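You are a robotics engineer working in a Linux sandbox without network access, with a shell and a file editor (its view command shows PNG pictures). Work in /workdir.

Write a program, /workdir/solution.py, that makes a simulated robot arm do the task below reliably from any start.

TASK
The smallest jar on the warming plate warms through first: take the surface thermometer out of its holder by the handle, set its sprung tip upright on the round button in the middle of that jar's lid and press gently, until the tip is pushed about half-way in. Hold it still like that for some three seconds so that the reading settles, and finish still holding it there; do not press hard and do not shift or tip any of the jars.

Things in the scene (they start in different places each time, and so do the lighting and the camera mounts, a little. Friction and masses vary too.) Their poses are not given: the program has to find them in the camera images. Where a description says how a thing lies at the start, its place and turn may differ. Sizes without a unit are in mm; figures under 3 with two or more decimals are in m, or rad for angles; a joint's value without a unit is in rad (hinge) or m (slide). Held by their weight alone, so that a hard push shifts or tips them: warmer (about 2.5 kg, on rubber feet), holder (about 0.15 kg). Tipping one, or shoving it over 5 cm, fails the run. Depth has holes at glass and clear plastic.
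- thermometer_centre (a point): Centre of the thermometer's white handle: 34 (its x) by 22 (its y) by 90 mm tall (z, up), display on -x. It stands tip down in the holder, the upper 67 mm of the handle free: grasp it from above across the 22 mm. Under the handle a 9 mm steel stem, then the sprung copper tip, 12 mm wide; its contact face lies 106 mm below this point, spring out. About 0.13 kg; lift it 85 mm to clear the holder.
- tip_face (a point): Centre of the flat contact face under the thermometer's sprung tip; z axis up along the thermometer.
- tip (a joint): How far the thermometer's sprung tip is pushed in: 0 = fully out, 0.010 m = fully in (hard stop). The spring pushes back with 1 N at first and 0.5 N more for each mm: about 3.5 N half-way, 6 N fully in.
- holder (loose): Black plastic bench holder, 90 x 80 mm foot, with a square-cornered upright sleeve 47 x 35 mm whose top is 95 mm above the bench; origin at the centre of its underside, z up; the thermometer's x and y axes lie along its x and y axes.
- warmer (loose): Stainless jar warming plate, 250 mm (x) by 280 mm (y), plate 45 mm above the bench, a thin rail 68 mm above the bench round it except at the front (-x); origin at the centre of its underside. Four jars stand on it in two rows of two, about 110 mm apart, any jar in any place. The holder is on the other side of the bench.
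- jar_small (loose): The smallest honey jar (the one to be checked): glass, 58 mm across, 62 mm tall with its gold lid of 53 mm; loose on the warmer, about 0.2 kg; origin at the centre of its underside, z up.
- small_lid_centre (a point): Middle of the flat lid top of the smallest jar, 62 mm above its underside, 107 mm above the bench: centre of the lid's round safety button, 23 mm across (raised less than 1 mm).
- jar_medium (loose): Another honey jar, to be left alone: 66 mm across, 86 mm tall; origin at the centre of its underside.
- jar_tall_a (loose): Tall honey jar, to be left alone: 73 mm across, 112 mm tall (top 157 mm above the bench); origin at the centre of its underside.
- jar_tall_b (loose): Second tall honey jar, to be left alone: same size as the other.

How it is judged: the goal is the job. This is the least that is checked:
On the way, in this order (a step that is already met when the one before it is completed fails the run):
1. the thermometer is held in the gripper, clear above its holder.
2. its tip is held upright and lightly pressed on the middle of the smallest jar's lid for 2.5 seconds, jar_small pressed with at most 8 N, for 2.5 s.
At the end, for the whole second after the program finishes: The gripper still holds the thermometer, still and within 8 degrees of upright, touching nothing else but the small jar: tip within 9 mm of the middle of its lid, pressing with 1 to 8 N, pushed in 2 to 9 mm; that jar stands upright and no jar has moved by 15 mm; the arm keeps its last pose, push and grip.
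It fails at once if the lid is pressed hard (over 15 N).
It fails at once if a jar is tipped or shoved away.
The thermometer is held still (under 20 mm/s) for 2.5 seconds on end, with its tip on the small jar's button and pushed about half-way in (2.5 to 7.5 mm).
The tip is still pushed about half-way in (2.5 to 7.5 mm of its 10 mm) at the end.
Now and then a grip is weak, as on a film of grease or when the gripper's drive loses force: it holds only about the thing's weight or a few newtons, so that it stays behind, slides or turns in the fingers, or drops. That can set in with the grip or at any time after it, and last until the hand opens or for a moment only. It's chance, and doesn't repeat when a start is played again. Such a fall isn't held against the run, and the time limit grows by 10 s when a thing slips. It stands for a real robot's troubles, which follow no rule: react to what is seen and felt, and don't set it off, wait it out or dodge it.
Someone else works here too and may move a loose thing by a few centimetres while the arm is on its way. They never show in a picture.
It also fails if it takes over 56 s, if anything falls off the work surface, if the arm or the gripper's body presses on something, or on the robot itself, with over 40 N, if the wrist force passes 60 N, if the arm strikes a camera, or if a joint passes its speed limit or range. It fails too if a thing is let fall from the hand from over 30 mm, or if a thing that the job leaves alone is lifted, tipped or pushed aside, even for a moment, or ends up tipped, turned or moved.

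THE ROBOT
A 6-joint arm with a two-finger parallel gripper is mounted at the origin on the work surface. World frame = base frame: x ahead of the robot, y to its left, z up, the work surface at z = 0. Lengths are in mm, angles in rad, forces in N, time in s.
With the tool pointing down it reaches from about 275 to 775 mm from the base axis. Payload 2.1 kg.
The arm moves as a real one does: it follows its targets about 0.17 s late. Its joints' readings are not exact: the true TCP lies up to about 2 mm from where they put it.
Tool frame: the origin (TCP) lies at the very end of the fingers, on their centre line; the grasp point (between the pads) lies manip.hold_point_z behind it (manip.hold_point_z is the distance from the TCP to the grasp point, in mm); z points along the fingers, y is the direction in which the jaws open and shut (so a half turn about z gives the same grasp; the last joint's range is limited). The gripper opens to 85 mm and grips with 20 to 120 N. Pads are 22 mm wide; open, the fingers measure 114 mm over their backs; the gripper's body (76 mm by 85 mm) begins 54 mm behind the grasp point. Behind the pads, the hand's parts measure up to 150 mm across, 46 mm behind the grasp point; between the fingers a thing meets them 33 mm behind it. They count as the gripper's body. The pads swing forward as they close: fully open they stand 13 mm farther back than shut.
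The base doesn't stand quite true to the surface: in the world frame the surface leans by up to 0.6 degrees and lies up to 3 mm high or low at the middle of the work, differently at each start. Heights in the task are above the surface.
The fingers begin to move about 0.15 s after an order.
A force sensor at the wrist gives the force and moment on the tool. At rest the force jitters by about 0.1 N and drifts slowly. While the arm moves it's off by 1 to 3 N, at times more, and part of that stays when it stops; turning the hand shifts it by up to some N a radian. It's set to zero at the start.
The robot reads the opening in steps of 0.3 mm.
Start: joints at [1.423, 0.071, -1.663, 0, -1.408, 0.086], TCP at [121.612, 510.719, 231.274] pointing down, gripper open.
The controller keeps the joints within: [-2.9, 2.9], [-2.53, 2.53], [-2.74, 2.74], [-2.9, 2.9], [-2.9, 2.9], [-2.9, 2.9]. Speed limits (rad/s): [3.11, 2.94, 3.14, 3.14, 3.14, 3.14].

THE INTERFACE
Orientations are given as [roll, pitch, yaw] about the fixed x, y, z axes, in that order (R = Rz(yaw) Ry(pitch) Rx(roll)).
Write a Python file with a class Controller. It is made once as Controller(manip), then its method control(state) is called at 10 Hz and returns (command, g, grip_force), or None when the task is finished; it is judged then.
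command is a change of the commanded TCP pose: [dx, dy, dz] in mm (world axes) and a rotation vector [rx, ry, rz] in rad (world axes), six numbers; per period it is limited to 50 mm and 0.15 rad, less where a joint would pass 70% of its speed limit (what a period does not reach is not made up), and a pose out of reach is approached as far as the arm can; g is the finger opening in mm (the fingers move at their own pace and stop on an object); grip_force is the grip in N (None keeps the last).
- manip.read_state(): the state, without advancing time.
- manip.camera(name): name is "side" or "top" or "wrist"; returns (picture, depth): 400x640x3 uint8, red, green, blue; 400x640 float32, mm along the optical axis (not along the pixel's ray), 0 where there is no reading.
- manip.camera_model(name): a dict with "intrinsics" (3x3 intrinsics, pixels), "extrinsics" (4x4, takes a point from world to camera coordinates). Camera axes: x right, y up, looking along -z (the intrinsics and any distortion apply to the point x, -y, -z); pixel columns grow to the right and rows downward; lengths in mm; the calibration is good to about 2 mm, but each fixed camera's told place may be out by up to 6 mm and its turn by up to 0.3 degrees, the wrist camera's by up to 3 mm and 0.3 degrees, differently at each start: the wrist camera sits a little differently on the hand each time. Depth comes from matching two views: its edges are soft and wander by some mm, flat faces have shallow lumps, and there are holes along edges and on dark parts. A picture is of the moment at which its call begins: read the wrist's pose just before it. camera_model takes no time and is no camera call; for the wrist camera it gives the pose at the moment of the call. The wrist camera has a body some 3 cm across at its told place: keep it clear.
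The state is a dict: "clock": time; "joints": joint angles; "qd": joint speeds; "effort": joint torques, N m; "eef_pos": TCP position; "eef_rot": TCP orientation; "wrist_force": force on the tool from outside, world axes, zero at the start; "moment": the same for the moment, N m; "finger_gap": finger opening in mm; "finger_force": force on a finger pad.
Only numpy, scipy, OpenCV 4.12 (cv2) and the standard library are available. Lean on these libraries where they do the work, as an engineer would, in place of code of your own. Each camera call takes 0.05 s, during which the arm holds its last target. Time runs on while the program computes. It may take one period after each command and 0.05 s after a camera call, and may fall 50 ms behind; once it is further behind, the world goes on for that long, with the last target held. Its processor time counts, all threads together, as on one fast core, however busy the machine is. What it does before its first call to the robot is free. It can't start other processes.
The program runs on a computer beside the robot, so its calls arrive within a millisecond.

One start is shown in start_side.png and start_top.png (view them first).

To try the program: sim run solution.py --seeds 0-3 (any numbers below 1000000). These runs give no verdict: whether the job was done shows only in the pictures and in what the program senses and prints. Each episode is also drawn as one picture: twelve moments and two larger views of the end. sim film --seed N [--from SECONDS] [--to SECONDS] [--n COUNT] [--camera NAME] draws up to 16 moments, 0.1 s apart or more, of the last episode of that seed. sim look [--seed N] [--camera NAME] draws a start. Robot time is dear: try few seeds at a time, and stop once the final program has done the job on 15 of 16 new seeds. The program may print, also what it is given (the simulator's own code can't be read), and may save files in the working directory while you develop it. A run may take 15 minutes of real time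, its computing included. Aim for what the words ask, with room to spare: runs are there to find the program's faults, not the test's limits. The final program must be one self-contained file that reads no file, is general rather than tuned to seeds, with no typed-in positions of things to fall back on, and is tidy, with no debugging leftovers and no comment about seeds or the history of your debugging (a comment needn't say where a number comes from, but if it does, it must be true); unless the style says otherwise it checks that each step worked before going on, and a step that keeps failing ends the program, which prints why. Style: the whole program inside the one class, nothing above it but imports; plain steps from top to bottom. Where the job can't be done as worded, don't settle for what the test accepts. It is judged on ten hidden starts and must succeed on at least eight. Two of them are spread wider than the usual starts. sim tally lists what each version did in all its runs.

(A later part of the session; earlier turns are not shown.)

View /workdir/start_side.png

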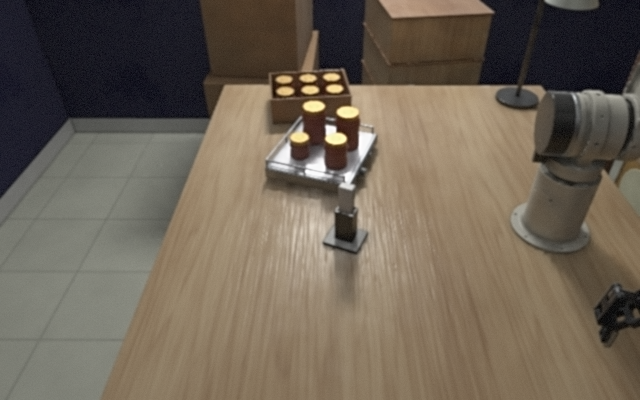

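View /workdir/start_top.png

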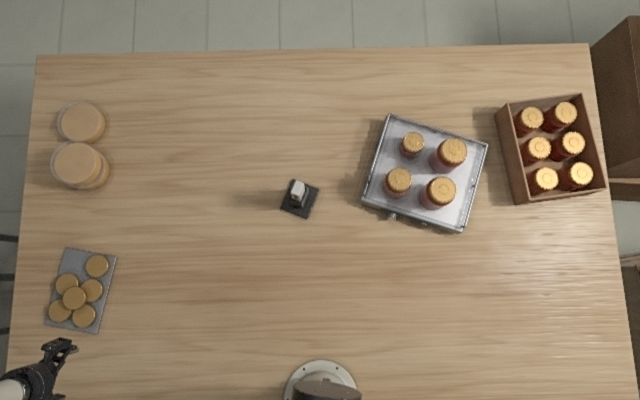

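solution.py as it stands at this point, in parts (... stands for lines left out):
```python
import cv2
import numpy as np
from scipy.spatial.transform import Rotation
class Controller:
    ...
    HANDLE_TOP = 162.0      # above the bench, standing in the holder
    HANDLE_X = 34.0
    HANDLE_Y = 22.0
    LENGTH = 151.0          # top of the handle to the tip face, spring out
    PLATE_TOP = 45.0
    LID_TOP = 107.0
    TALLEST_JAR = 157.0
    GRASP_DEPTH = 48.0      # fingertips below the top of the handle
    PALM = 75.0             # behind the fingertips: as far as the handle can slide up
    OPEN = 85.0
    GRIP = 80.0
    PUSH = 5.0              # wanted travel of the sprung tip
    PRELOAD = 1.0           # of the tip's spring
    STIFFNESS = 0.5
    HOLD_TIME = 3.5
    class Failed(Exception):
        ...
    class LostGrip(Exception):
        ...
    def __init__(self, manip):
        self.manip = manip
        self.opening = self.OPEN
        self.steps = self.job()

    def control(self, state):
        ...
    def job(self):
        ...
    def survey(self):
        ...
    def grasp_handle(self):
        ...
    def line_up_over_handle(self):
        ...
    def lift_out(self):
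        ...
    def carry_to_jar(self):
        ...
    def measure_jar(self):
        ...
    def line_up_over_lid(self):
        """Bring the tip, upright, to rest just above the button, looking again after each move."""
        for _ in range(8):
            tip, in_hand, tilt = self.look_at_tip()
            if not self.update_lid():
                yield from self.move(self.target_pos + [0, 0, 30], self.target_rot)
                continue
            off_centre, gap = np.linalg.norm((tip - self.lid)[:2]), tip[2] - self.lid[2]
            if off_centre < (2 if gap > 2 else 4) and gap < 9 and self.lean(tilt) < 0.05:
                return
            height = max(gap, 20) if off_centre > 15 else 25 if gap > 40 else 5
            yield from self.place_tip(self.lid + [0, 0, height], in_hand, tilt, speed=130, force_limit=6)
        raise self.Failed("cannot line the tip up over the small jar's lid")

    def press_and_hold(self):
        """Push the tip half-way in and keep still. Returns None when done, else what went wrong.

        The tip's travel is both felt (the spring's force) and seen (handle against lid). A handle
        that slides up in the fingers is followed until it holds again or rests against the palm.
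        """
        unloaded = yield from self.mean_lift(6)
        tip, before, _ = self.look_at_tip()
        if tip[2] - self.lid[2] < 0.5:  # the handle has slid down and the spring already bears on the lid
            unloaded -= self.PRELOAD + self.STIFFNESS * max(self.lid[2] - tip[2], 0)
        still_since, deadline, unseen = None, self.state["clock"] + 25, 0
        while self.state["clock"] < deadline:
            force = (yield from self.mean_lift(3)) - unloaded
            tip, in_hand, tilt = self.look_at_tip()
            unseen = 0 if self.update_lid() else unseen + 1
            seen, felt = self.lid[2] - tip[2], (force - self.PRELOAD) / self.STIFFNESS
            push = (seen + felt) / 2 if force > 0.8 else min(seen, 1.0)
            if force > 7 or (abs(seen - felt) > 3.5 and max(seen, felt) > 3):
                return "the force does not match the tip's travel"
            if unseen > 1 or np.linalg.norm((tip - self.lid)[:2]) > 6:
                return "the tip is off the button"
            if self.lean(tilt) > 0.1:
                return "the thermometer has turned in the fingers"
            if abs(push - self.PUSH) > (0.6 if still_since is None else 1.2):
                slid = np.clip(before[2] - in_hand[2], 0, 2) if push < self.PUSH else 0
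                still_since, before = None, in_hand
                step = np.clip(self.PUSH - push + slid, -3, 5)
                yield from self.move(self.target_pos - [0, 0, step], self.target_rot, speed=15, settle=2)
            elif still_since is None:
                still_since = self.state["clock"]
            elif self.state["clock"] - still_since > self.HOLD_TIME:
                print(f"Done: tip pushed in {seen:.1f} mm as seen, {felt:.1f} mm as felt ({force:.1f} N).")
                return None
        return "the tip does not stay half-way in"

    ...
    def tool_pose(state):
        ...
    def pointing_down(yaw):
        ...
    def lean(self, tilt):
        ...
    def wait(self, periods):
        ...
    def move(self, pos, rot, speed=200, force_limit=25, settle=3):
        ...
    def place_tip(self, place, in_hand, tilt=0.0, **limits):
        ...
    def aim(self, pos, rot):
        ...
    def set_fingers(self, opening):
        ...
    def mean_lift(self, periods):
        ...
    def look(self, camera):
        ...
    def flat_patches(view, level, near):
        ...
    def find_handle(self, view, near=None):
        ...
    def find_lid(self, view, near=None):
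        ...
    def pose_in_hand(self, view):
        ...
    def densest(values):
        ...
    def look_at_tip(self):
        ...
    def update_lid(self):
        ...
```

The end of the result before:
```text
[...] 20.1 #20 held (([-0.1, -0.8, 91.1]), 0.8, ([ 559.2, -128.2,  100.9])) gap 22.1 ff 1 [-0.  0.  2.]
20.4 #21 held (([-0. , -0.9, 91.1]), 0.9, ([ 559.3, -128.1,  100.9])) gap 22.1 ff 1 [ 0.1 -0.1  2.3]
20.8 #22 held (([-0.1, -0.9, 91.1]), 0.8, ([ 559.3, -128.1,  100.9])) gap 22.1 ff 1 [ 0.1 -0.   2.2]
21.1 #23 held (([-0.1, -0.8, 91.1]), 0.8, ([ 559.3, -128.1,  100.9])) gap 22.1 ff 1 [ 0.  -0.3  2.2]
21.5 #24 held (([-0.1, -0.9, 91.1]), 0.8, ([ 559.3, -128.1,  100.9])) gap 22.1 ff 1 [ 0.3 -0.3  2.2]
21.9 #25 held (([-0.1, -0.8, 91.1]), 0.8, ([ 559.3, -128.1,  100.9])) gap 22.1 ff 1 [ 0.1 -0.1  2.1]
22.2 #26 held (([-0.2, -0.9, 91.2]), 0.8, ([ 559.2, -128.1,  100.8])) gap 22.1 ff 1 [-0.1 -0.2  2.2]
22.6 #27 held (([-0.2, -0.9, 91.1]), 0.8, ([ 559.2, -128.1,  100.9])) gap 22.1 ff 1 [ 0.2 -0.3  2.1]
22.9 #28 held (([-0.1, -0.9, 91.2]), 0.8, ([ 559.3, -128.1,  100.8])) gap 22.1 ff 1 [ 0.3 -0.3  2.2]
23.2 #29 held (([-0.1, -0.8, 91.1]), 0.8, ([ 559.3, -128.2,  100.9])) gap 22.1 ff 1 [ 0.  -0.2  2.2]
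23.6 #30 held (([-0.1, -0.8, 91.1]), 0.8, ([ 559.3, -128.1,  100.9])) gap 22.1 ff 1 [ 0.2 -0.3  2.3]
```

```bash
cd /workdir; rm d/r_*; cat > fA.py <<'E'
_Dev=Controller
class Controller(_Dev):
    n=0; k=0
    def survey(s):
        super().survey(); s.lid=s.lid+[30,-25,0]; s.handle=s.handle+[-25,30,0]
    def line_up_over_handle(s):
        yield from super().line_up_over_handle()
        if s.k==0: s.handle=s.handle+s.pointing_down(s.yaw).apply([10,15,0])
        s.k+=1
    def lift_out(s):
        s.n+=1
        if s.n==1: s.opening=22.3; yield from s.wait(3)
        yield from super().lift_out()
    def place_tip(s,place,*a,**k):
        yield from super().place_tip(place,*a,**k)
        if s.n==2 and place[2]>100 and not hasattr(s,'z'):
            s.z=1; s.opening=22.02; yield from s.wait(3); s.opening=0; yield from s.wait(3)
            s.state['finger_force']=5
E
for t in 15 -15; do cat > fB$t.py <<E
_Dev=Controller
class Controller(_Dev):
    def grasp_handle(s):
        yield from s.line_up_over_handle()
        r=s.pointing_down(s.yaw)*Rotation.from_rotvec([0,np.radians($t),0])
        yield from s.move(s.handle-[0,0,20],r); yield from s.set_fingers(0)
        yield from s.move(s.target_pos+[0,0,110],r)
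        yield from s.move(s.target_pos,s.pointing_down(s.yaw))
    def lift_out(s):
        yield from s.wait(1)
E
done
cat > fD.py <<'E'
_Dev=Controller
class Controller(_Dev):
    def control(s,st):
        r=super().control(st)
        if r and st['eef_pos'][2]>295 and st['finger_gap']<30 and not hasattr(s,'t0'): s.t0=st['clock']
        if r and hasattr(s,'t0') and 1.3<st['clock']-s.t0<1.8: return r[0],24,r[2]
        return r
E
i=20; for f in fA fB15 fB-15 fD; do cat solution.py devtail.py $f.py > dev_$f.py; echo == $f; sim run dev_$f.py --seeds $i;  sed 's/array//g' $(ls d/r_*.txt|tail -1) | head -n 42; i=$((i+1)); done
```

```text
== fA
seed 20: stopped at 43.20 s: the program stopped with an error, or used up its computing time (43.2 s)
  peaks (forces smoothed over 0.04 s; joint_speed as a share of its limit): {'wrist_N': 10.36, 'joint_speed': 0.32}
  printed:
    Traceback (most recent call last):
      File "/workdir/dev_fA.py", line 407, in control
        pickle.dump((s.log,s.shots[:45]),open(n+'.pkl','wb'))
        ~~~~~~~~~~~^^^^^^^^^^^^^^^^^^^^^^^^^^^^^^^^^^^^^^^^^^
    OSError: [Errno 27] File too large
    The handle is not between the fingers: lining up again.
    Grasping again: the grip is weak.
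    Grasping again: the grip is weak.
    Done: tip pushed in 4.8 mm as seen, 4.7 mm as felt (3.4 N).
    /workdir/d/r_1799215829388795 end 43.1
seed 20 drawn, picture: /workdir/pics/film_26_20.png
1 run
0.0 #0 handle (([576.7, 206.5, 164.9]), 46.1)
0.0 #0 lid [ 518.6 -100.8  112.8]
2.2 #1 handle (([577.2, 211. , 161.9]), 42.6)
3.2 #2 handle (([577.7, 210.4, 162.1]), 43.1)
4.5 #3 handle None
6.4 #4 handle (([578. , 210.8, 162. ]), 42.4)
7.3 #5 handle (([578.4, 211.1, 162.1]), 42.6)
8.7 #6 handle (([576.6, 210.3, 162.3]), 37.2)
9.8 #7 held (([ -0.3,   0.4, 102.8]), 0.0, ([578.5, 210.7,  11.5])) gap 22.4 ff 0 [ 0.4 -0.2  0.4]
10.5 #8 held (([ -0.1,   0.4, 122.9]), 0.2, ([578.8, 210.9,  11.4])) gap 22.4 ff 0 [ 0.5  0.1 -0. ]
11.3 #9 held (([  0.2,   0.5, 123.2]), 0.5, ([578.9, 211. ,  11.4])) gap 22.4 ff 0 [0.1 0.1 0.2]
13.9 #10 handle (([578.4, 211.5, 162. ]), 42.3)
14.8 #11 handle (([577.7, 210.4, 162.1]), 43.5)
16.1 #12 handle (([578.2, 211.5, 162.3]), 43.1)
16.9 #13 held (([  0.3,   0.5, 102.9]), -0.1, ([578.5, 210.4,  11.5])) gap 21.1 ff 79 [ 0.5  0.4 10.3]
17.6 #14 held (([  0.5,   0.5, 103. ]), -0.0, ([578.6, 210.5,  31.3])) gap 21.1 ff 78 [ 0.5  0.3 -1.3]
19.6 #15 held (([  0.5,   0.8, 103. ]), -0.0, ([578.9, 210.4, 116.6])) gap 21.1 ff 5 [ 0.8  0.5 -1.5]
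21.6 #16 held (([  0.5,   0.6, 103. ]), -0.0, ([578.6, 210.7,  12.2])) gap 21.1 ff 80 [ 0.3  0.4 -1.4]
24.2 #17 handle (([577.9, 211.6, 162. ]), 41.2)
25.1 #18 handle (([577.4, 211. , 162.1]), 40.8)
26.4 #19 handle (([576.3, 210. , 162.3]), 43.2)
27.2 #20 held (([  0.4,   0.3, 103. ]), -0.0, ([578.2, 211.2,  11.5])) gap 21.1 ff 78 [ 0.   0.6 10.4]
27.9 #21 held (([  0.2,   0.4, 103. ]), -0.2, ([578.1, 210.9,  31.4])) gap 21.1 ff 78 [ 0.4  0.7 -1.5]
29.3 #22 held (([  0.5,   0.6, 103. ]), -0.0, ([578.3, 210.9, 116.1])) gap 21.1 ff 78 [ 0.5  0.4 -1.4]
30.4 #23 held (([  0.5,   0.6, 103. ]), -0.0, ([578.4, 210.9, 210.9])) gap 21.1 ff 78 [ 0.3 -0.1 -1.5]
32.9 #24 held (([  0.4,   0.6, 103. ]), -0.1, ([ 549.6, -125.3,  211. ])) gap 21.1 ff 78 [ 0.5  0.3 -1.2]
32.9 #25 held (([  0.5,   0.6, 103. ]), -0.0, ([ 549.6, -125.3,  211. ])) gap 21.1 ff 78 [ 0.5  0.3 -1.2]
32.9 #25 lid [517.  -96.7 108. ]
33.9 #26 held (([  0.6,   0.5, 103. ]), -0.0, ([517.4, -96.8, 211.1])) gap 21.1 ff 78 [ 0.6 -0.8 -1.1]
33.9 #26 lid [516.  -96.6 107.8]
35.2 #27 held (([  0.6,   0.6, 103. ]), 0.0, ([516.3, -96.5, 133.4])) gap 21.1 ff 78 [ 0.3 -0.5 -0.8]
35.2 #27 lid [517.7 -97.1 108.1]
36.0 #28 held (([  0.3,   0.6, 103. ]), -0.1, ([517.6, -97. , 113.5])) gap 21.1 ff 78 [ 0.6  0.1 -0.9]
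36.0 #28 lid [517.4 -97.3 108.1]
36.6 #29 held (([  0.5,   0.6, 103. ]), -0.0, ([517.6, -97.2, 113.3])) gap 21.1 ff 78 [ 0.5  0.1 -1.1]
37.0 #30 held (([  0.5,   0.6, 103. ]), -0.0, ([517.7, -97.2, 113.3])) gap 21.1 ff 78 [ 0.5  0.1 -1. ]
37.0 #30 lid [518.  -97.2 108.1]
38.1 #31 held (([  0.4,   0.6, 103. ]), -0.1, ([517.6, -97.2, 108.4])) gap 21.1 ff 78 [ 0.5  0.1 -0.5]
38.1 #31 lid [517.4 -97.3 108.1]
39.3 #32 held (([  0.5,   0.6, 103. ]), 0.0, ([517.7, -97.2, 103.4])) gap 21.1 ff 78 [ 0.2 -0.1  2.4]
39.3 #32 lid [518.2 -97.7 108.1]
39.6 #33 held (([  0.4,   0.6, 102.9]), -0.0, ([517.7, -97.3, 103.4])) gap 21.1 ff 78 [ 0.5 -0.1  2.3]
== fB15
seed 21: ran (23.1 s)
  peaks (forces smoothed over 0.04 s; joint_speed as a share of its limit): {'wrist_N': 5.46, 'joint_speed': 0.28}
  printed:
    Done: tip pushed in 4.9 mm as seen, 5.2 mm as felt (3.6 N).
    /workdir/d/r_1799215868967268 end 21.8
seed 21 drawn, picture: /workdir/pics/film_27_21.png
1 run
0.0 #0 handle (([ 579. , -161.9,  167.1]), 142.5)
0.0 #0 lid [455.2 298.1 112.7]
3.1 #1 handle (([ 574. , -169.9,  163.6]), 141.7)
4.1 #2 handle (([ 573.7, -169.8,  163.7]), 141.2)
8.8 #3 held (([-33.3,   1.4, 126.8]), -14.9, ([ 546.8, -150. ,  186.8])) gap 20.4 ff 79 [-0.2 -0.4 -1.9]
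12.0 #4 held (([-32.7,   1.5, 127.1]), -14.6, ([429.1, 317.1, 186.8])) gap 20.4 ff 79 [-0.  -0.5 -1.2]
12.0 #5 held (([-33.4,   1.4, 126.7]), -14.9, ([428.5, 317.6, 187.1])) gap 20.4 ff 79 [-0.  -0.5 -1.2]
12.0 #5 lid [448.8 291.6 106.8]
12.8 #6 held (([-33.3,   1.4, 126.8]), -14.9, ([448.4, 292.4, 187.4])) gap 20.4 ff 79 [ 0.1  0.4 -1.3]
12.8 #6 lid [449.5 289.4 106.7]
13.8 #7 held (([-33.5,   1.7, 126.7]), -15.0, ([449.4, 289.5, 132.4])) gap 20.4 ff 79 [ 0.6 -0.5 -1.3]
13.8 #7 lid [449.1 289.2 107. ]
14.6 #8 held (([-33.5,   1.3, 126.8]), -14.9, ([449.5, 289.4, 112.4])) gap 20.4 ff 79 [ 0.4  0.  -1.3]
14.6 #8 lid [449.1 287.6 107.1]
15.2 #9 held (([-33.4,   1.4, 126.8]), -14.9, ([449.4, 289.3, 112.1])) gap 20.4 ff 79 [ 0.2 -0.  -1.2]
15.6 #10 held (([-33.2,   1.4, 126.9]), -14.9, ([449.5, 289.2, 112.1])) gap 20.4 ff 79 [ 0.3 -0.3 -1.4]
15.6 #10 lid [450.1 286.4 107.1]
16.8 #11 held (([-33.4,   1.4, 126.8]), -14.9, ([449.4, 289.3, 107.3])) gap 20.4 ff 80 [ 0.3 -0.4 -0. ]
16.8 #11 lid [449.4 288.4 107.1]
17.9 #12 held (([-33.2,   1.4, 126.9]), -14.8, ([449.7, 289.2, 102.2])) gap 20.4 ff 80 [-0.2 -0.3  2.2]
17.9 #12 lid None
18.2 #13 held (([-33.4,   1.2, 126.8]), -15.0, ([449.5, 289.5, 102.2])) gap 20.4 ff 80 [-0.3 -0.4  2.4]
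18.2 #13 lid [449.4 287.4 107.1]
18.6 #14 held (([-33.5,   1.4, 126.8]), -15.0, ([449.4, 289.4, 102.2])) gap 20.4 ff 80 [0.1 0.1 2.4]
18.6 #14 lid [449.8 287.2 107.1]
18.9 #15 held (([-33.6,   1.4, 126.7]), -15.0, ([449.3, 289.4, 102.2])) gap 20.4 ff 80 [-0.2 -0.4  2.4]
18.9 #15 lid [449.3 288.6 107.1]
19.3 #16 held (([-33.3,   1.3, 126.7]), -14.9, ([449.6, 289.3, 102.3])) gap 20.4 ff 80 [ 0.1 -0.3  2.5]
19.3 #16 lid [449.9 287.2 107.1]
19.6 #17 held (([-33.5,   1.3, 126.7]), -15.0, ([449.4, 289.5, 102.3])) gap 20.4 ff 80 [ 0.  -0.1  2.3]
19.6 #17 lid [449.7 288.3 107.1]
20.0 #18 held (([-33.3,   1.3, 126.8]), -14.9, ([449.6, 289.4, 102.2])) gap 20.4 ff 80 [ 0.2 -0.3  2.4]
20.0 #18 lid [448.9 289.5 107.1]
20.4 #19 held (([-33.5,   1.3, 126.7]), -15.0, ([449.4, 289.5, 102.2])) gap 20.4 ff 80 [0.1 0.  2.3]
20.4 #19 lid [449.8 287.6 107.2]
20.7 #20 held (([-33.5,   1.2, 126.8]), -15.0, ([449.5, 289.6, 102.2])) gap 20.4 ff 80 [ 0.1 -0.2  2.4]
20.7 #20 lid [449.1 286.9 107.1]
21.1 #21 held (([-33.2,   1.4, 126.8]), -14.8, ([449.6, 289.2, 102.2])) gap 20.4 ff 80 [ 0.2 -0.3  2.4]
21.1 #21 lid [450.2 285.6 107.1]
21.4 #22 held (([-33.2,   1.3, 126.8]), -14.8, ([449.7, 289.3, 102.2])) gap 20.4 ff 80 [ 0.1 -0.5  2.3]
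21.4 #22 lid None
21.8 #23 held (([-33.8,   1.3, 126.6]), -15.1, ([449.1, 289.7, 102.2])) gap 20.4 ff 80 [-0.2 -0.4  2.3]
== fB-15
seed 22: ran (25.6 s, 0.05 s of it while the program computed)
  peaks (forces smoothed over 0.04 s; joint_speed as a share of its limit): {'wrist_N': 5.59, 'joint_speed': 0.37}
  printed:
    Done: tip pushed in 5.4 mm as seen, 5.2 mm as felt (3.6 N).
    /workdir/d/r_1799215913461518 end 24.2
seed 22 drawn, picture: /workdir/pics/film_28_22.png
1 run
0.0 #0 handle (([624.1, 194.1, 161.1]), 4.8)
0.0 #0 lid [ 396.2 -271.4  109.2]
2.4 #1 handle (([625.4, 196.2, 158.6]), 18.1)
3.3 #2 handle (([625. , 196.4, 158.6]), 17.4)
8.0 #3 held (([ 32.9,   0.9, 127.3]), 14.8, ([656.8, 205.6, 182.9])) gap 20.4 ff 79 [-0.2  0.5 -1.1]
11.5 #4 held (([ 33. ,   0.9, 127.2]), 14.8, ([ 428.4, -261.9,  183.3])) gap 20.4 ff 79 [-0.   0.4 -1.3]
11.5 #5 held (([ 32.9,   0.9, 127.3]), 14.8, ([ 428.3, -261.9,  183.2])) gap 20.4 ff 79 [-0.   0.4 -1.3]
11.5 #5 lid None
12.4 #6 held (([ 33. ,   0.9, 127.3]), 14.8, ([ 428. , -262.2,  213. ])) gap 20.4 ff 79 [-0.4  0.3 -1.2]
12.4 #6 lid None
13.2 #7 held (([ 32.9,   0.9, 127.3]), 14.8, ([ 428. , -262.2,  242.9])) gap 20.4 ff 79 [-0.4  0.3 -1.3]
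13.2 #7 lid [ 399.1 -274.5  106.1]
14.0 #8 held (([ 33. ,   0.9, 127.2]), 14.8, ([ 399.7, -273.9,  242.8])) gap 20.4 ff 79 [-0.5  0.2 -1. ]
14.0 #8 lid [ 395.3 -270.5  106.4]
15.7 #9 held (([ 33. ,   0.9, 127.3]), 14.8, ([ 395.6, -270.4,  132.2])) gap 20.4 ff 79 [-0.7  0.1 -1.2]
15.7 #9 lid [ 394.5 -270.9  106.2]
16.4 #10 held (([ 33. ,   0.9, 127.3]), 14.8, ([ 394.8, -270.4,  111.8])) gap 20.4 ff 79 [ 0.2  0.4 -1.5]
16.4 #10 lid [ 394.8 -270.8  106. ]
17.1 #11 held (([ 32.9,   0.9, 127.3]), 14.8, ([ 394.6, -270.6,  111.5])) gap 20.4 ff 79 [-0.2  0.3 -1.3]
17.4 #12 held (([ 33.1,   0.9, 127.2]), 14.9, ([ 394.8, -270.5,  111.5])) gap 20.4 ff 79 [-0.1  0.4 -1.3]
17.4 #12 lid [ 395.3 -270.5  106.1]
18.6 #13 held (([ 32.9,   1. , 127.3]), 14.8, ([ 394.6, -270.7,  106.6])) gap 20.4 ff 79 [-0.2  0.3 -1.1]
18.6 #13 lid [ 394.7 -271.   106.1]
19.7 #14 held (([ 33. ,   0.9, 127.2]), 14.8, ([ 394.7, -270.6,  101.7])) gap 20.4 ff 80 [-0.4  0.6  2. ]
19.7 #14 lid [ 395.  -271.3  106.1]
20.4 #15 held (([ 33. ,   1. , 127.3]), 14.8, ([ 394.7, -270.7,  100.7])) gap 20.4 ff 80 [-0.4  0.5  2.3]
20.4 #15 lid [ 394.5 -270.9  106. ]
20.7 #16 held (([ 32.8,   0.9, 127.3]), 14.8, ([ 394.5, -270.6,  100.7])) gap 20.4 ff 80 [-0.6  0.5  2.5]
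20.7 #16 lid [ 395.1 -270.7  106. ]
21.1 #17 held (([ 32.9,   1. , 127.2]), 14.8, ([ 394.7, -270.7,  100.7])) gap 20.4 ff 80 [-0.6  0.3  2.3]
21.1 #17 lid [ 395.1 -271.   106. ]
21.4 #18 held (([ 33. ,   0.8, 127.2]), 14.9, ([ 394.7, -270.5,  100.7])) gap 20.4 ff 80 [-0.6  0.1  2.3]
21.4 #18 lid [ 394.8 -270.8  106. ]
21.8 #19 held (([ 33. ,   0.9, 127.3]), 14.9, ([ 394.7, -270.6,  100.6])) gap 20.4 ff 80 [-0.5  0.1  2.6]
21.8 #19 lid [ 394.9 -271.2  106. ]
22.1 #20 held (([ 33. ,   0.9, 127.2]), 14.9, ([ 394.7, -270.5,  100.7])) gap 20.4 ff 80 [-0.3  0.3  2.3]
22.1 #20 lid [ 395.  -271.   106.1]
22.4 #21 held (([ 33. ,   0.9, 127.3]), 14.9, ([ 394.7, -270.6,  100.6])) gap 20.4 ff 80 [-0.5  0.5  2.1]
22.4 #21 lid [ 394.9 -271.1  106.2]
22.8 #22 held (([ 33.1,   0.9, 127.3]), 14.9, ([ 394.8, -270.5,  100.6])) gap 20.4 ff 80 [-0.5  0.5  2.3]
22.8 #22 lid [ 395.  -269.9  106. ]
23.1 #23 held (([ 33.2,   0.9, 127.2]), 14.9, ([ 394.9, -270.5,  100.7])) gap 20.4 ff 80 [-0.6  0.3  2.6]
== fD
seed 23: ran (19.4 s)
  peaks (forces smoothed over 0.04 s; joint_speed as a share of its limit): {'wrist_N': 10.33, 'joint_speed': 0.29}
  printed:
    Grasping again: the thermometer has left the fingers.
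    Stopped: the thermometer is not in its holder
    /workdir/d/r_1799215945581260 end 18.1
seed 23 drawn, picture: /workdir/pics/film_29_23.png
1 run
0.0 #0 handle (([ 559.8, -218.7,  166.7]), 135.8)
0.0 #0 lid [484.6 189.5 111.1]
3.2 #1 handle (([ 559.4, -215.5,  168.5]), 143.7)
4.1 #2 handle (([ 559.6, -215.8,  168.4]), 140.0)
5.5 #3 handle (([ 559. , -215.3,  168.2]), 142.5)
6.2 #4 held (([ -0. ,   0.5, 103.3]), 0.0, ([ 559.5, -216.3,   17.4])) gap 21.1 ff 78 [-0.9  0.3 10.6]
7.0 #5 held (([  0.1,   0.6, 103.4]), 0.1, ([ 559.4, -216.5,   37.2])) gap 21.1 ff 78 [-1.1 -1.1 -1.9]
8.3 #6 held (([  0.1,   0.7, 103.3]), 0.1, ([ 559.3, -216.5,  122.1])) gap 21.1 ff 78 [-1.1 -0.5 -1.5]
9.4 #7 held (([ -0.1,   0.7, 103.4]), -0.0, ([ 559.2, -216.4,  208.5])) gap 21.1 ff 78 [-0.7 -0.8 -1.5]
15.7 #9 handle None
16.7 #10 handle None
17.1 #11 handle None
17.6 #12 handle None
18.1 #13 handle None
```

View /workdir/pics/film_29_23.png

View /workdir/pics/film_27_21.png

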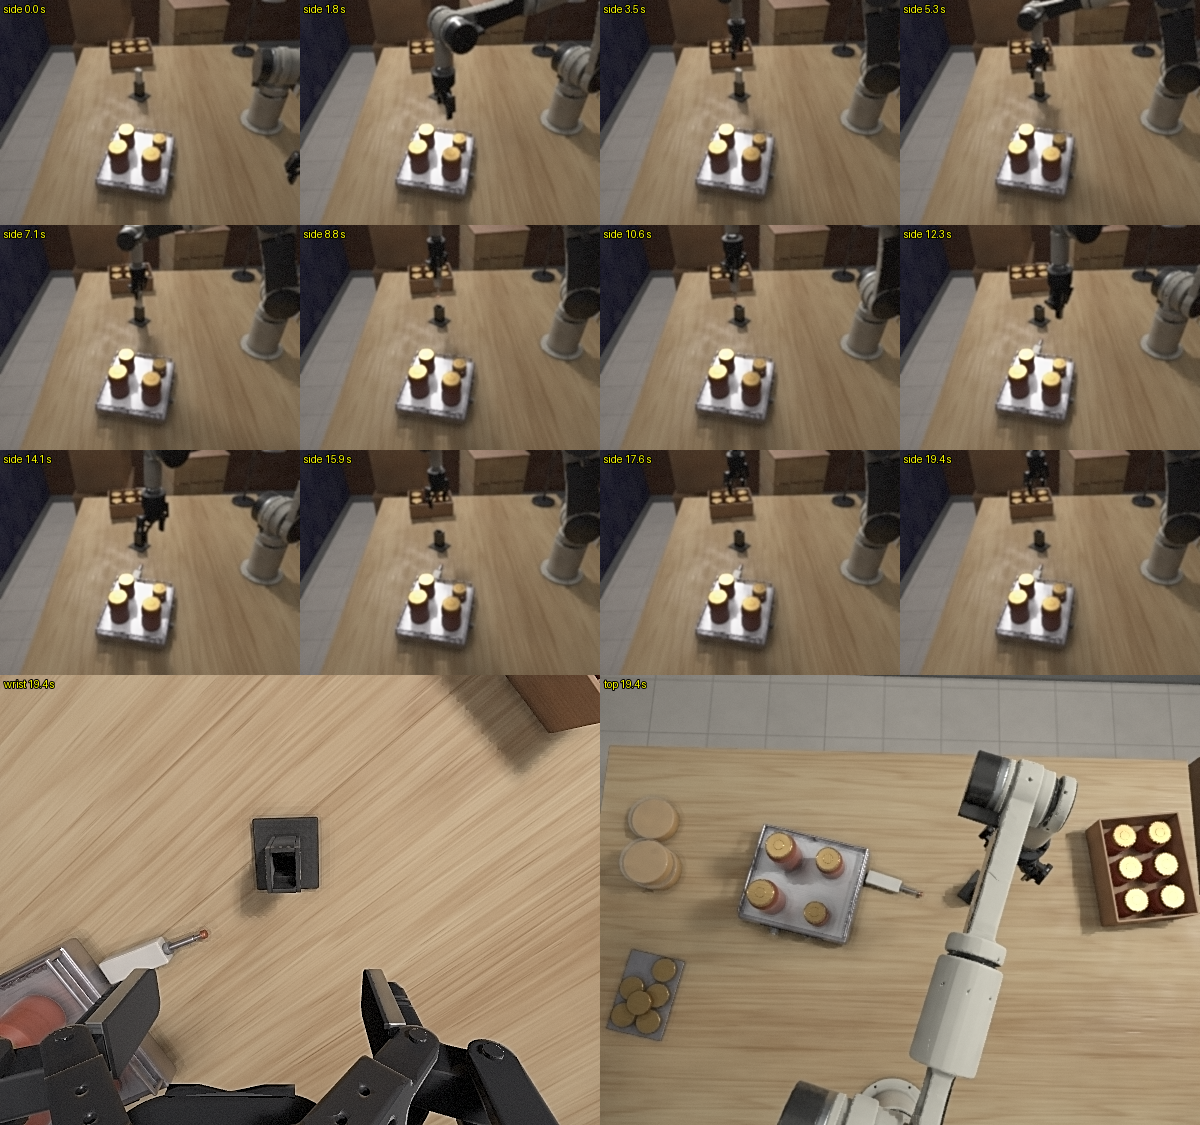

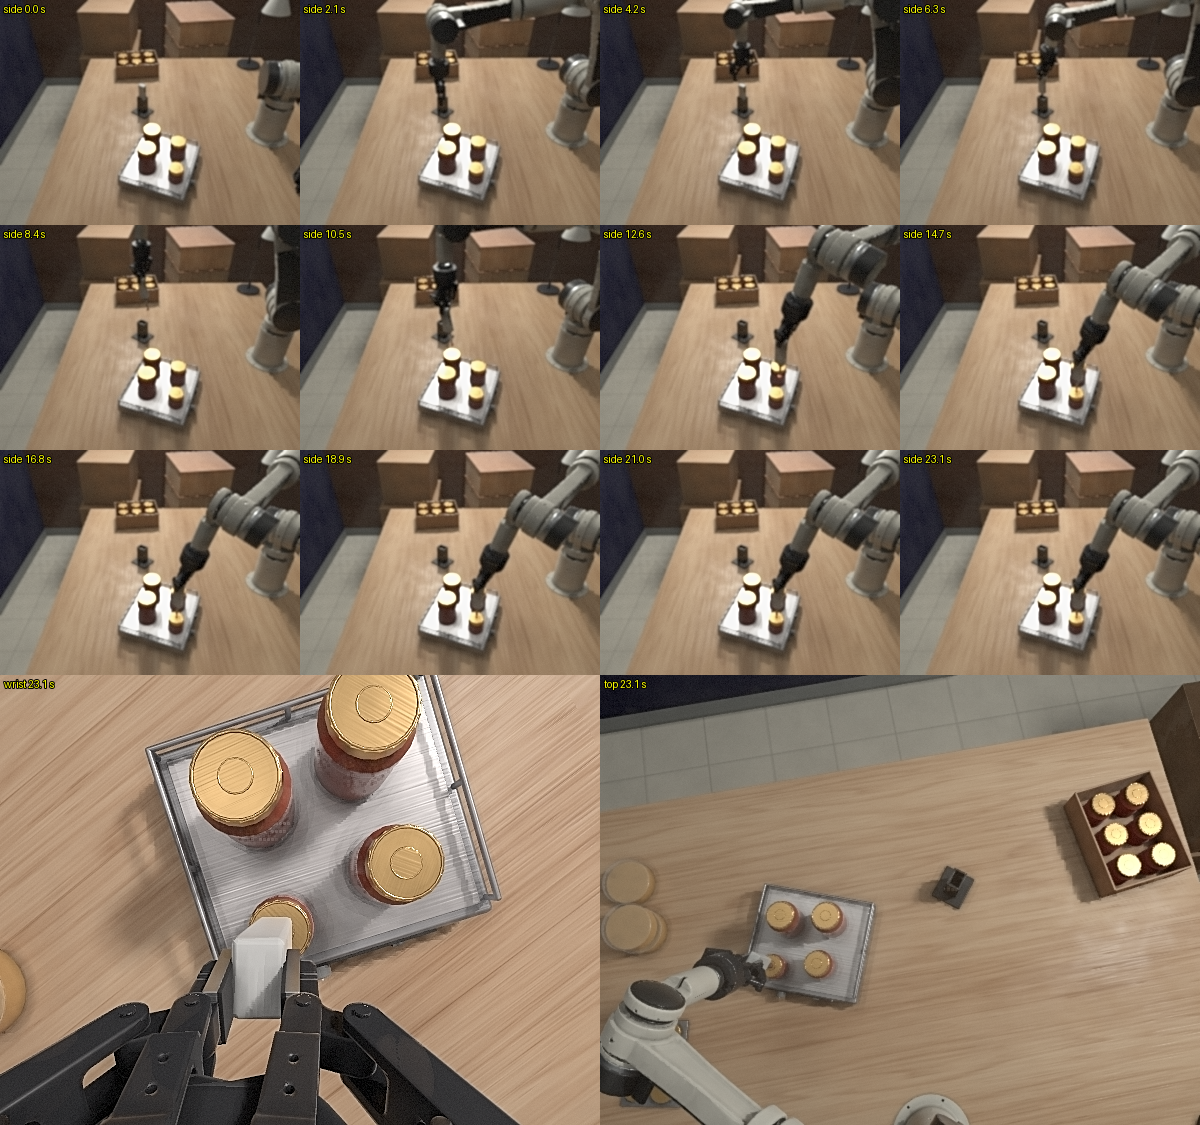

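```bash
cd /workdir; python3 - <<'E'
s=open('solution.py').read()
def rep(a,b):
    global s
    assert s.count(a)==1,a
    s=s.replace(a,b)
rep("""            if not self.update_lid():
                yield from self.move(self.target_pos + [0, 0, 30], self.target_rot)
""","""            if not self.update_lid():  # the handle may hide it: draw back and up
                back = self.pointing_down(self.yaw).apply([-15, 0, 0])
                yield from self.move(self.target_pos + back + [0, 0, 30], self.target_rot)
""")
rep("unseen > 1","unseen > 4")
rep("# behind the fingertips: as far as the handle can slide up","# behind the fingertips; the handle is looked for in front of it")
rep("until it holds again or rests against the palm.","until it holds again or can slide no further.")
rep('''        self.steps = self.job()
''','''        self.state = self.view = None                # latest robot state and look at the tip
        self.target_pos = self.target_rot = None     # pose the arm is commanded to
        self.handle = self.yaw = self.lid = None     # top of the standing handle, its heading, lid centre
        self.steps = self.job()
''')
open('solution.py','w').write(s)
E
rm -rf d/r_* old; cat solution.py; sim run solution.py --seeds 100-115 | grep -v drawn
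```

```text
import cv2
import numpy as np
from scipy.spatial.transform import Rotation


class Controller:
    """Takes the thermometer from its holder and holds its tip on the smallest jar's lid.

    The steps are generators that yield one command per period. Units: mm, rad, N, s.
    """

    HANDLE_TOP = 162.0      # above the bench, standing in the holder
    HANDLE_X = 34.0
    HANDLE_Y = 22.0
    LENGTH = 151.0          # top of the handle to the tip face, spring out
    PLATE_TOP = 45.0
    LID_TOP = 107.0
    TALLEST_JAR = 157.0
    GRASP_DEPTH = 48.0      # fingertips below the top of the handle
    PALM = 75.0             # behind the fingertips; the handle is looked for in front of it
    OPEN = 85.0
    GRIP = 80.0
    PUSH = 5.0              # wanted travel of the sprung tip
    PRELOAD = 1.0           # of the tip's spring
    STIFFNESS = 0.5
    HOLD_TIME = 3.5

    class Failed(Exception):
        """A step cannot be done; the text says why."""

    class LostGrip(Exception):
        """The hand does not carry the thermometer and may open to grasp it anew."""

    def __init__(self, manip):
        self.manip = manip
        self.opening = self.OPEN
        self.state = self.view = None                # latest robot state and look at the tip
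        self.target_pos = self.target_rot = None     # pose the arm is commanded to
        self.handle = self.yaw = self.lid = None     # top of the standing handle, its heading, lid centre
        self.steps = self.job()

    def control(self, state):
        self.state = state
        try:
            command = next(self.steps, None)
        except self.Failed as reason:
            print(f"Stopped: {reason}")
            return None
        return None if command is None else (command, self.opening, self.GRIP)

    # ------------------------------------------------------------------ the job

    def job(self):
        self.target_pos, self.target_rot = self.tool_pose(self.state)
        self.survey()
        for _ in range(4):
            try:
                yield from self.grasp_handle()
                yield from self.lift_out()
                yield from self.carry_to_jar()
                yield from self.measure_jar()
                return
            except self.LostGrip as reason:
                print(f"Grasping again: {reason}.")
                yield from self.set_fingers(self.OPEN)
                height = max(self.handle[2] + 50, self.target_pos[2])
                yield from self.move([*self.target_pos[:2], height], self.target_rot)
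        raise self.Failed("the grip on the thermometer keeps failing")

    def survey(self):
        """Rough places of the handle's top and the small lid, from the fixed cameras."""
        handle = self.lid = None
        for camera in ("top", "side") * 4:
            view = self.look(camera)
            handle = handle or self.find_handle(view)
            self.lid = self.find_lid(view) if self.lid is None else self.lid
            if handle and self.lid is not None:
                self.handle = handle[0]
                self.yaw = np.arctan2(self.handle[1], self.handle[0])
                return
        raise self.Failed("cannot see the " + ("small jar" if handle else "thermometer"))

    def grasp_handle(self):
        """Lower the open fingers round the handle, check that it is still there, and close."""
        for _ in range(4):
            yield from self.line_up_over_handle()
            down = self.pointing_down(self.yaw)
            arrived = yield from self.move(self.handle - [0, 0, self.GRASP_DEPTH], down, speed=120, force_limit=8)
            seen = self.find_handle(self.look("wrist"), near=self.handle)
            if arrived and seen and np.linalg.norm((seen[0] - self.handle)[:2]) < 4:
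                break
            print("The handle is not between the fingers: lining up again.")
            yield from self.move(self.handle + [0, 0, 40], down)
        else:
            raise self.Failed("cannot get the fingers round the thermometer's handle")
        yield from self.set_fingers(0)
        if abs(self.state["finger_gap"] - self.HANDLE_Y) > 4:
            raise self.LostGrip("the fingers did not close on the handle")

    def line_up_over_handle(self):
        """Hover over the handle until the wrist camera finds it straight below the hand."""
        height, seen = 60, None
        for _ in range(5):
            yield from self.move(self.handle + [0, 0, height], self.pointing_down(self.yaw), speed=450)
            seen = self.find_handle(self.look("wrist"), near=self.handle)
            if not seen:
                height = 130
                continue
            turn = (seen[1] - self.yaw + np.pi / 2) % np.pi - np.pi / 2
            lined_up = height < 50 and np.linalg.norm(seen[0] - self.handle) < 4 and abs(turn) < 0.1
            self.handle, self.yaw, height = seen[0], self.yaw + turn, 25
            if lined_up:
                return
        raise self.Failed("cannot line up over the handle" if seen else "the thermometer is not in its holder")

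    def lift_out(self):
        """Lift clear in two stages. If the grip proves weak, set the thermometer back in the holder."""
        seat, gripped, _ = self.look_at_tip()
        for rise in (20, 105):
            yield from self.place_tip(seat + [0, 0, rise], gripped, speed=130)
            tip, in_hand, tilt = self.look_at_tip()
            if in_hand[2] - gripped[2] > 3 or self.state["finger_force"] < 10:
                yield from self.place_tip([*seat[:2], tip[2]], in_hand, tilt)
                yield from self.place_tip(seat, in_hand, tilt, speed=130, force_limit=6)
                if self.look_at_tip()[0][2] - seat[2] < 5:
                    raise self.LostGrip("the grip is weak")
                print("The thermometer will not go back in its holder: keeping hold of it.")
                return

    def carry_to_jar(self):
        """Cross to the small jar, high enough to clear the tall ones even if the handle slides."""
        height = self.lid[2] - self.LID_TOP + self.TALLEST_JAR + self.LENGTH
        for place in (self.target_pos, self.lid):
            if not (yield from self.move([*place[:2], height], self.target_rot, speed=250)):
                raise self.Failed("the hand met something on its way to the jar")
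            self.look_at_tip()

    def measure_jar(self):
        """Set the tip on the button and hold it there; lift off and start over if that goes wrong."""
        for _ in range(4):
            yield from self.line_up_over_lid()
            trouble = yield from self.press_and_hold()
            if not trouble:
                return
            print(f"Lifting off to try again: {trouble}.")
            yield from self.move(self.target_pos + [0, 0, 15], self.target_rot, speed=60)
        raise self.Failed(trouble)

    def line_up_over_lid(self):
        """Bring the tip, upright, to rest just above the button, looking again after each move."""
        for _ in range(8):
            tip, in_hand, tilt = self.look_at_tip()
            if not self.update_lid():  # the handle may hide it: draw back and up
                back = self.pointing_down(self.yaw).apply([-15, 0, 0])
                yield from self.move(self.target_pos + back + [0, 0, 30], self.target_rot)
                continue
            off_centre, gap = np.linalg.norm((tip - self.lid)[:2]), tip[2] - self.lid[2]
            if off_centre < (2 if gap > 2 else 4) and gap < 9 and self.lean(tilt) < 0.05:
                return
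            height = max(gap, 20) if off_centre > 15 else 25 if gap > 40 else 5
            yield from self.place_tip(self.lid + [0, 0, height], in_hand, tilt, speed=130, force_limit=6)
        raise self.Failed("cannot line the tip up over the small jar's lid")

    def press_and_hold(self):
        """Push the tip half-way in and keep still. Returns None when done, else what went wrong.

        The tip's travel is both felt (the spring's force) and seen (handle against lid). A handle
        that slides up in the fingers is followed until it holds again or can slide no further.
        """
        unloaded = yield from self.mean_lift(6)
        tip, before, _ = self.look_at_tip()
        if tip[2] - self.lid[2] < 0.5:  # the handle has slid down and the spring already bears on the lid
            unloaded -= self.PRELOAD + self.STIFFNESS * max(self.lid[2] - tip[2], 0)
        still_since, deadline, unseen = None, self.state["clock"] + 25, 0
        while self.state["clock"] < deadline:
            force = (yield from self.mean_lift(3)) - unloaded
            tip, in_hand, tilt = self.look_at_tip()
            unseen = 0 if self.update_lid() else unseen + 1
            seen, felt = self.lid[2] - tip[2], (force - self.PRELOAD) / self.STIFFNESS
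            push = (seen + felt) / 2 if force > 0.8 else min(seen, 1.0)
            if force > 7 or (abs(seen - felt) > 3.5 and max(seen, felt) > 3):
                return "the force does not match the tip's travel"
            if unseen > 4 or np.linalg.norm((tip - self.lid)[:2]) > 6:
                return "the tip is off the button"
            if self.lean(tilt) > 0.1:
                return "the thermometer has turned in the fingers"
            if abs(push - self.PUSH) > (0.6 if still_since is None else 1.2):
                slid = np.clip(before[2] - in_hand[2], 0, 2) if push < self.PUSH else 0
                still_since, before = None, in_hand
                step = np.clip(self.PUSH - push + slid, -3, 5)
                yield from self.move(self.target_pos - [0, 0, step], self.target_rot, speed=15, settle=2)
            elif still_since is None:
                still_since = self.state["clock"]
            elif self.state["clock"] - still_since > self.HOLD_TIME:
                print(f"Done: tip pushed in {seen:.1f} mm as seen, {felt:.1f} mm as felt ({force:.1f} N).")
                return None
        return "the tip does not stay half-way in"

    # ------------------------------------------------------------------ moving and feeling

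    @staticmethod
    def tool_pose(state):
        return np.array(state["eef_pos"], float), Rotation.from_euler("xyz", state["eef_rot"])

    @staticmethod
    def pointing_down(yaw):
        return Rotation.from_euler("xyz", [np.pi, 0, yaw])

    def lean(self, tilt):
        """Angle from upright of a thermometer turned by tilt about the tool's y axis."""
        axis = self.tool_pose(self.state)[1].apply([np.sin(tilt), 0, np.cos(tilt)])
        return np.arccos(np.clip(-axis[2], -1, 1))

    def wait(self, periods):
        for _ in range(periods):
            yield np.zeros(6)

    def move(self, pos, rot, speed=200, force_limit=25, settle=3):
        """Smooth move, curving round the base. Returns False if it met something on the way."""
        ends = np.array([self.target_pos, pos], float)
        polar = np.c_[np.hypot(ends[:, 0], ends[:, 1]), np.arctan2(ends[:, 1], ends[:, 0]), ends[:, 2]]
        start_rot = self.target_rot
        turn = (rot * start_rot.inv()).as_rotvec()
        distance = np.linalg.norm(ends[1] - ends[0])
        seconds = max(1.5 * distance / speed, np.sqrt(6 * distance / 900), 1.5 * np.linalg.norm(turn) / 1.2)
        t = np.linspace(0, 1, int(seconds * 10) + 2)[1:]
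        free = np.array(self.state["wrist_force"])
        for share in t * t * (3 - 2 * t):
            radius, bearing, z = polar[0] + share * (polar[1] - polar[0])
            yield self.aim([radius * np.cos(bearing), radius * np.sin(bearing), z],
                           Rotation.from_rotvec(share * turn) * start_rot)
            if np.linalg.norm(self.state["wrist_force"] - free) > force_limit:
                yield self.aim(*self.tool_pose(self.state))
                yield from self.wait(settle)
                return False
        yield from self.wait(settle)
        if np.linalg.norm(self.state["eef_pos"] - ends[1]) > 4:
            yield from self.wait(3)
            self.target_pos, self.target_rot = self.tool_pose(self.state)
        return True

    def place_tip(self, place, in_hand, tilt=0.0, **limits):
        """Move the tip to a place, leaning the hand so that the thermometer stands upright."""
        rot = self.pointing_down(self.yaw) * Rotation.from_rotvec([0, -tilt, 0])
        yield from self.move(place - rot.apply(in_hand), rot, **limits)

    def aim(self, pos, rot):
        """The command that puts the arm's target at this pose."""
        command = np.r_[pos - self.target_pos, (rot * self.target_rot.inv()).as_rotvec()]
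        self.target_pos, self.target_rot = np.array(pos, float), rot
        return command

    def set_fingers(self, opening):
        self.opening = opening
        yield from self.wait(3)
        for _ in range(15):
            before = self.state["finger_gap"]
            yield from self.wait(1)
            if abs(self.state["finger_gap"] - before) < 0.5:
                return

    def mean_lift(self, periods):
        """Upward force on the tool, averaged with the arm at rest."""
        readings = []
        for _ in range(periods):
            yield from self.wait(1)
            readings.append(self.state["wrist_force"][2])
        return np.mean(readings)

    # ------------------------------------------------------------------ seeing

    def look(self, camera):
        """One picture as world points, with their colours and their heights above the bench."""
        pose = self.tool_pose(self.manip.read_state())
        model = self.manip.camera_model(camera)
        picture, depth = self.manip.camera(camera)
        k, to_world = model["intrinsics"], np.linalg.inv(model["extrinsics"])
        rows, cols = np.nonzero(depth)
        rays = np.c_[(cols - k[0, 2]) / k[0, 0], (k[1, 2] - rows) / k[1, 1], -np.ones(len(rows))]
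        points = (rays * depth[rows, cols, None]) @ to_world[:3, :3].T + to_world[:3, 3]
        bench = points[::23]
        bench = bench[(np.abs(bench[:, 2]) < 25) & (np.hypot(bench[:, 0] - 500, bench[:, 1]) < 550)]
        plane = np.zeros(3)
        for tolerance in (8, 4, 2.5, 2.5):
            if len(bench) > 100:
                basis = np.c_[bench[:, :2], np.ones(len(bench))]
                plane = np.linalg.lstsq(basis, bench[:, 2], rcond=None)[0]
                bench = bench[np.abs(basis @ plane - bench[:, 2]) < tolerance]
        return {"points": points, "colours": picture[rows, cols], "pose": pose,
                "heights": points[:, 2] - points[:, :2] @ plane[:2] - plane[2],
                "cell": 1.5 if camera == "wrist" else 3.0}

    @staticmethod
    def flat_patches(view, level, near):
        """Indices of the points of each level patch at this height, within reach or near a place."""
        points, cell = view["points"], view["cell"]
        index = np.flatnonzero(np.abs(view["heights"] - level) < (4.5 if cell < 2 else 9))
        if near is None:
            reach = np.hypot(points[index, 0], points[index, 1])
            index = index[(reach > 250) & (reach < 850) & (points[index, 0] > 100)]
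        else:
            index = index[np.linalg.norm(points[index, :2] - near[:2], axis=1) < 120]
        if not len(index):
            return []
        cells = ((points[index, :2] - points[index, :2].min(0)) / cell).astype(int) + 5
        grid = np.zeros(cells.max(0) + 6, np.uint8)
        grid[cells[:, 0], cells[:, 1]] = 1
        grid = cv2.morphologyEx(grid, cv2.MORPH_CLOSE, np.ones((3, 3), np.uint8))
        wall = np.ones((5, 5) if cell < 2 else (3, 3), np.uint8)  # walls are thin seen from above
        count, labels = cv2.connectedComponents(cv2.morphologyEx(grid, cv2.MORPH_OPEN, wall))
        labels = labels[cells[:, 0], cells[:, 1]]
        patches = [index[labels == label] for label in range(1, count)]
        return sorted((patch for patch in patches if len(patch) > 25), key=len, reverse=True)

    def find_handle(self, view, near=None):
        """Centre of the standing handle's top and the heading of its long side, or None."""
        for patch in self.flat_patches(view, self.HANDLE_TOP, near):
            points = view["points"][patch]
            centre, size, angle = cv2.minAreaRect(points[:, :2].astype(np.float32))
            colour = np.median(view["colours"][patch], axis=0)
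            long_enough = max(size) > (27 if view["cell"] < 2 else 16)  # far views round off its ends
            if long_enough and max(size) < 48 and 10 < min(size) < 34 and colour.min() > 0.7 * colour.max():
                heading = np.radians(angle + (90 if size[0] < size[1] else 0))
                return np.array([*centre, np.median(points[:, 2])]), heading
        return None

    def find_lid(self, view, near=None):
        """Centre of the small lid: a disc of its size and height, with the plate round it. Or None."""
        plate = view["points"][np.abs(view["heights"] - self.PLATE_TOP) < 4, :2]
        for patch in self.flat_patches(view, self.LID_TOP, near):
            points = view["points"][patch]
            outline = cv2.convexHull(points[:, :2].astype(np.float32))
            centre, radius = cv2.minEnclosingCircle(outline)
            on_plate = np.sum(np.linalg.norm(plate - centre, axis=1) < 80) > len(patch)
            if 21 < radius < 32 and cv2.contourArea(outline) > 0.5 * np.pi * radius ** 2 and on_plate:
                return np.array([*centre, np.median(points[:, 2])])
        return None

    def pose_in_hand(self, view):
        """The tip face (spring out) in the tool frame and the handle's turn about tool y, or None.

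        In a slice between the fingers, the handle's front face is a line that ends at its top.
        """
        pos, rot = view["pose"]
        points = (view["points"][np.abs(view["points"][:, 2] - pos[2]) < 100] - pos) @ rot.as_matrix()
        points = points[(np.abs(points[:, 0]) < 50) & (points[:, 2] > -self.PALM) & (points[:, 2] < 60)]
        profile = points[np.abs(points[:, 1]) < 6][:, [0, 2]]
        if len(profile) < 200:
            return None
        lines = [self.densest(profile @ [np.cos(tilt), -np.sin(tilt)]) for tilt in np.radians(np.arange(-35, 36))]
        front = profile[max(lines, key=np.count_nonzero)]
        if len(front) < 100 or np.ptp(front[:, 1]) < 30:
            return None
        tilt = np.arctan(np.polyfit(front[:, 1], front[:, 0], 1)[0])
        forward, axis = np.array([np.cos(tilt), 0, -np.sin(tilt)]), np.array([np.sin(tilt), 0, np.cos(tilt)])
        front_at = np.median(front @ forward[::2])
        behind, along = front_at - points @ forward, points @ axis
        top = along[(np.abs(points[:, 1]) < 6) & (behind > 2) & (behind < 14)
                    & (np.abs(along - np.percentile(front @ axis[::2], 1)) < 6)]
        if len(top) < 20:
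            return None
        top_at = np.median(top)
        face = points[(np.abs(behind) < 2) & (np.abs(points[:, 1]) < 16) & (along > top_at + 5)]
        side = np.mean(np.percentile(face[:, 1], [3, 97]))
        return (front_at - self.HANDLE_X / 2) * forward + [0, side, 0] + (top_at + self.LENGTH) * axis, tilt

    @staticmethod
    def densest(values):
        """Mask of the values in the fullest window 1.6 mm wide."""
        ordered = np.sort(values)
        start = ordered[np.argmax(np.searchsorted(ordered, ordered + 1.6) - np.arange(len(ordered)))]
        return (values >= start) & (values < start + 1.6)

    def look_at_tip(self):
        """Take a wrist picture. Returns the tip in the world, the tip in the tool frame, and its tilt."""
        for _ in range(4):
            self.view = self.look("wrist")
            if self.manip.read_state()["finger_gap"] < self.HANDLE_Y / 2:
                raise self.LostGrip("the thermometer has left the fingers")
            held = self.pose_in_hand(self.view)
            if held:
                pos, rot = self.view["pose"]
                return pos + rot.apply(held[0]), *held
        raise self.Failed("cannot make out the thermometer between the fingers")

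    def update_lid(self):
        """Take the lid's place from the last wrist picture. Returns whether it was seen."""
        lid = self.find_lid(self.view, near=self.lid)
        if lid is not None:
            self.lid = lid
        return lid is not None
seed 100: ran (22.5 s)
  peaks (forces smoothed over 0.04 s; joint_speed as a share of its limit): {'wrist_N': 10.9, 'joint_speed': 0.31}
  printed:
    Done: tip pushed in 5.2 mm as seen, 5.2 mm as felt (3.6 N).
seed 101: ran (21.35 s)
  peaks (forces smoothed over 0.04 s; joint_speed as a share of its limit): {'wrist_N': 10.46, 'joint_speed': 0.3}
  printed:
    Done: tip pushed in 4.7 mm as seen, 4.8 mm as felt (3.4 N).
seed 102: ran (23.35 s)
  peaks (forces smoothed over 0.04 s; joint_speed as a share of its limit): {'wrist_N': 10.96, 'joint_speed': 0.32}
  printed:
    Done: tip pushed in 4.8 mm as seen, 5.1 mm as felt (3.5 N).
seed 103: ran (21.95 s)
  peaks (forces smoothed over 0.04 s; joint_speed as a share of its limit): {'wrist_N': 10.23, 'joint_speed': 0.27}
  printed:
    Done: tip pushed in 4.6 mm as seen, 4.8 mm as felt (3.4 N).
seed 104: ran (22.15 s)
  peaks (forces smoothed over 0.04 s; joint_speed as a share of its limit): {'wrist_N': 10.24, 'joint_speed': 0.33}
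  printed:
    Done: tip pushed in 4.8 mm as seen, 4.2 mm as felt (3.1 N).
seed 105: ran (32.55 s)
  peaks (forces smoothed over 0.04 s; joint_speed as a share of its limit): {'wrist_N': 2.69, 'joint_speed': 0.28}
  printed:
    Grasping again: the grip is weak.
    Done: tip pushed in 5.5 mm as seen, 3.9 mm as felt (3.0 N).
seed 106: ran (21.85 s)
  peaks (forces smoothed over 0.04 s; joint_speed as a share of its limit): {'wrist_N': 10.78, 'joint_speed': 0.34}
  printed:
    Done: tip pushed in 4.7 mm as seen, 4.6 mm as felt (3.3 N).
seed 107: ran (23.45 s)
  peaks (forces smoothed over 0.04 s; joint_speed as a share of its limit): {'wrist_N': 9.41, 'joint_speed': 0.35}
  printed:
    Done: tip pushed in 4.8 mm as seen, 4.6 mm as felt (3.3 N).
seed 108: ran (24.65 s)
  peaks (forces smoothed over 0.04 s; joint_speed as a share of its limit): {'wrist_N': 10.34, 'joint_speed': 0.36}
  printed:
    Done: tip pushed in 5.0 mm as seen, 4.3 mm as felt (3.2 N).
seed 109: ran (22.65 s)
  peaks (forces smoothed over 0.04 s; joint_speed as a share of its limit): {'wrist_N': 2.8, 'joint_speed': 0.32}
  printed:
    Done: tip pushed in 4.9 mm as seen, 5.3 mm as felt (3.7 N).
seed 110: ran (20.45 s)
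  peaks (forces smoothed over 0.04 s; joint_speed as a share of its limit): {'wrist_N': 10.61, 'joint_speed': 0.26}
  printed:
    Done: tip pushed in 4.7 mm as seen, 4.4 mm as felt (3.2 N).
seed 111: ran (23.35 s)
  peaks (forces smoothed over 0.04 s; joint_speed as a share of its limit): {'wrist_N': 7.71, 'joint_speed': 0.31}
  printed:
    Done: tip pushed in 5.0 mm as seen, 4.8 mm as felt (3.4 N).
seed 112: ran (17.85 s)
  peaks (forces smoothed over 0.04 s; joint_speed as a share of its limit): {'wrist_N': 10.04, 'joint_speed': 0.28}
  printed:
    Stopped: cannot line the tip up over the small jar's lid
seed 113: ran (20.95 s)
  peaks (forces smoothed over 0.04 s; joint_speed as a share of its limit): {'wrist_N': 10.68, 'joint_speed': 0.29}
  printed:
    Done: tip pushed in 4.7 mm as seen, 4.6 mm as felt (3.3 N).
seed 114: ran (22.9 s)
  peaks (forces smoothed over 0.04 s; joint_speed as a share of its limit): {'wrist_N': 10.98, 'joint_speed': 0.31}
  printed:
    Done: tip pushed in 5.6 mm as seen, 5.1 mm as felt (3.5 N).
seed 115: ran (22.35 s)
  peaks (forces smoothed over 0.04 s; joint_speed as a share of its limit): {'wrist_N': 10.55, 'joint_speed': 0.32}
  printed:
    Done: tip pushed in 4.8 mm as seen, 5.6 mm as felt (3.8 N).
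16 run
```

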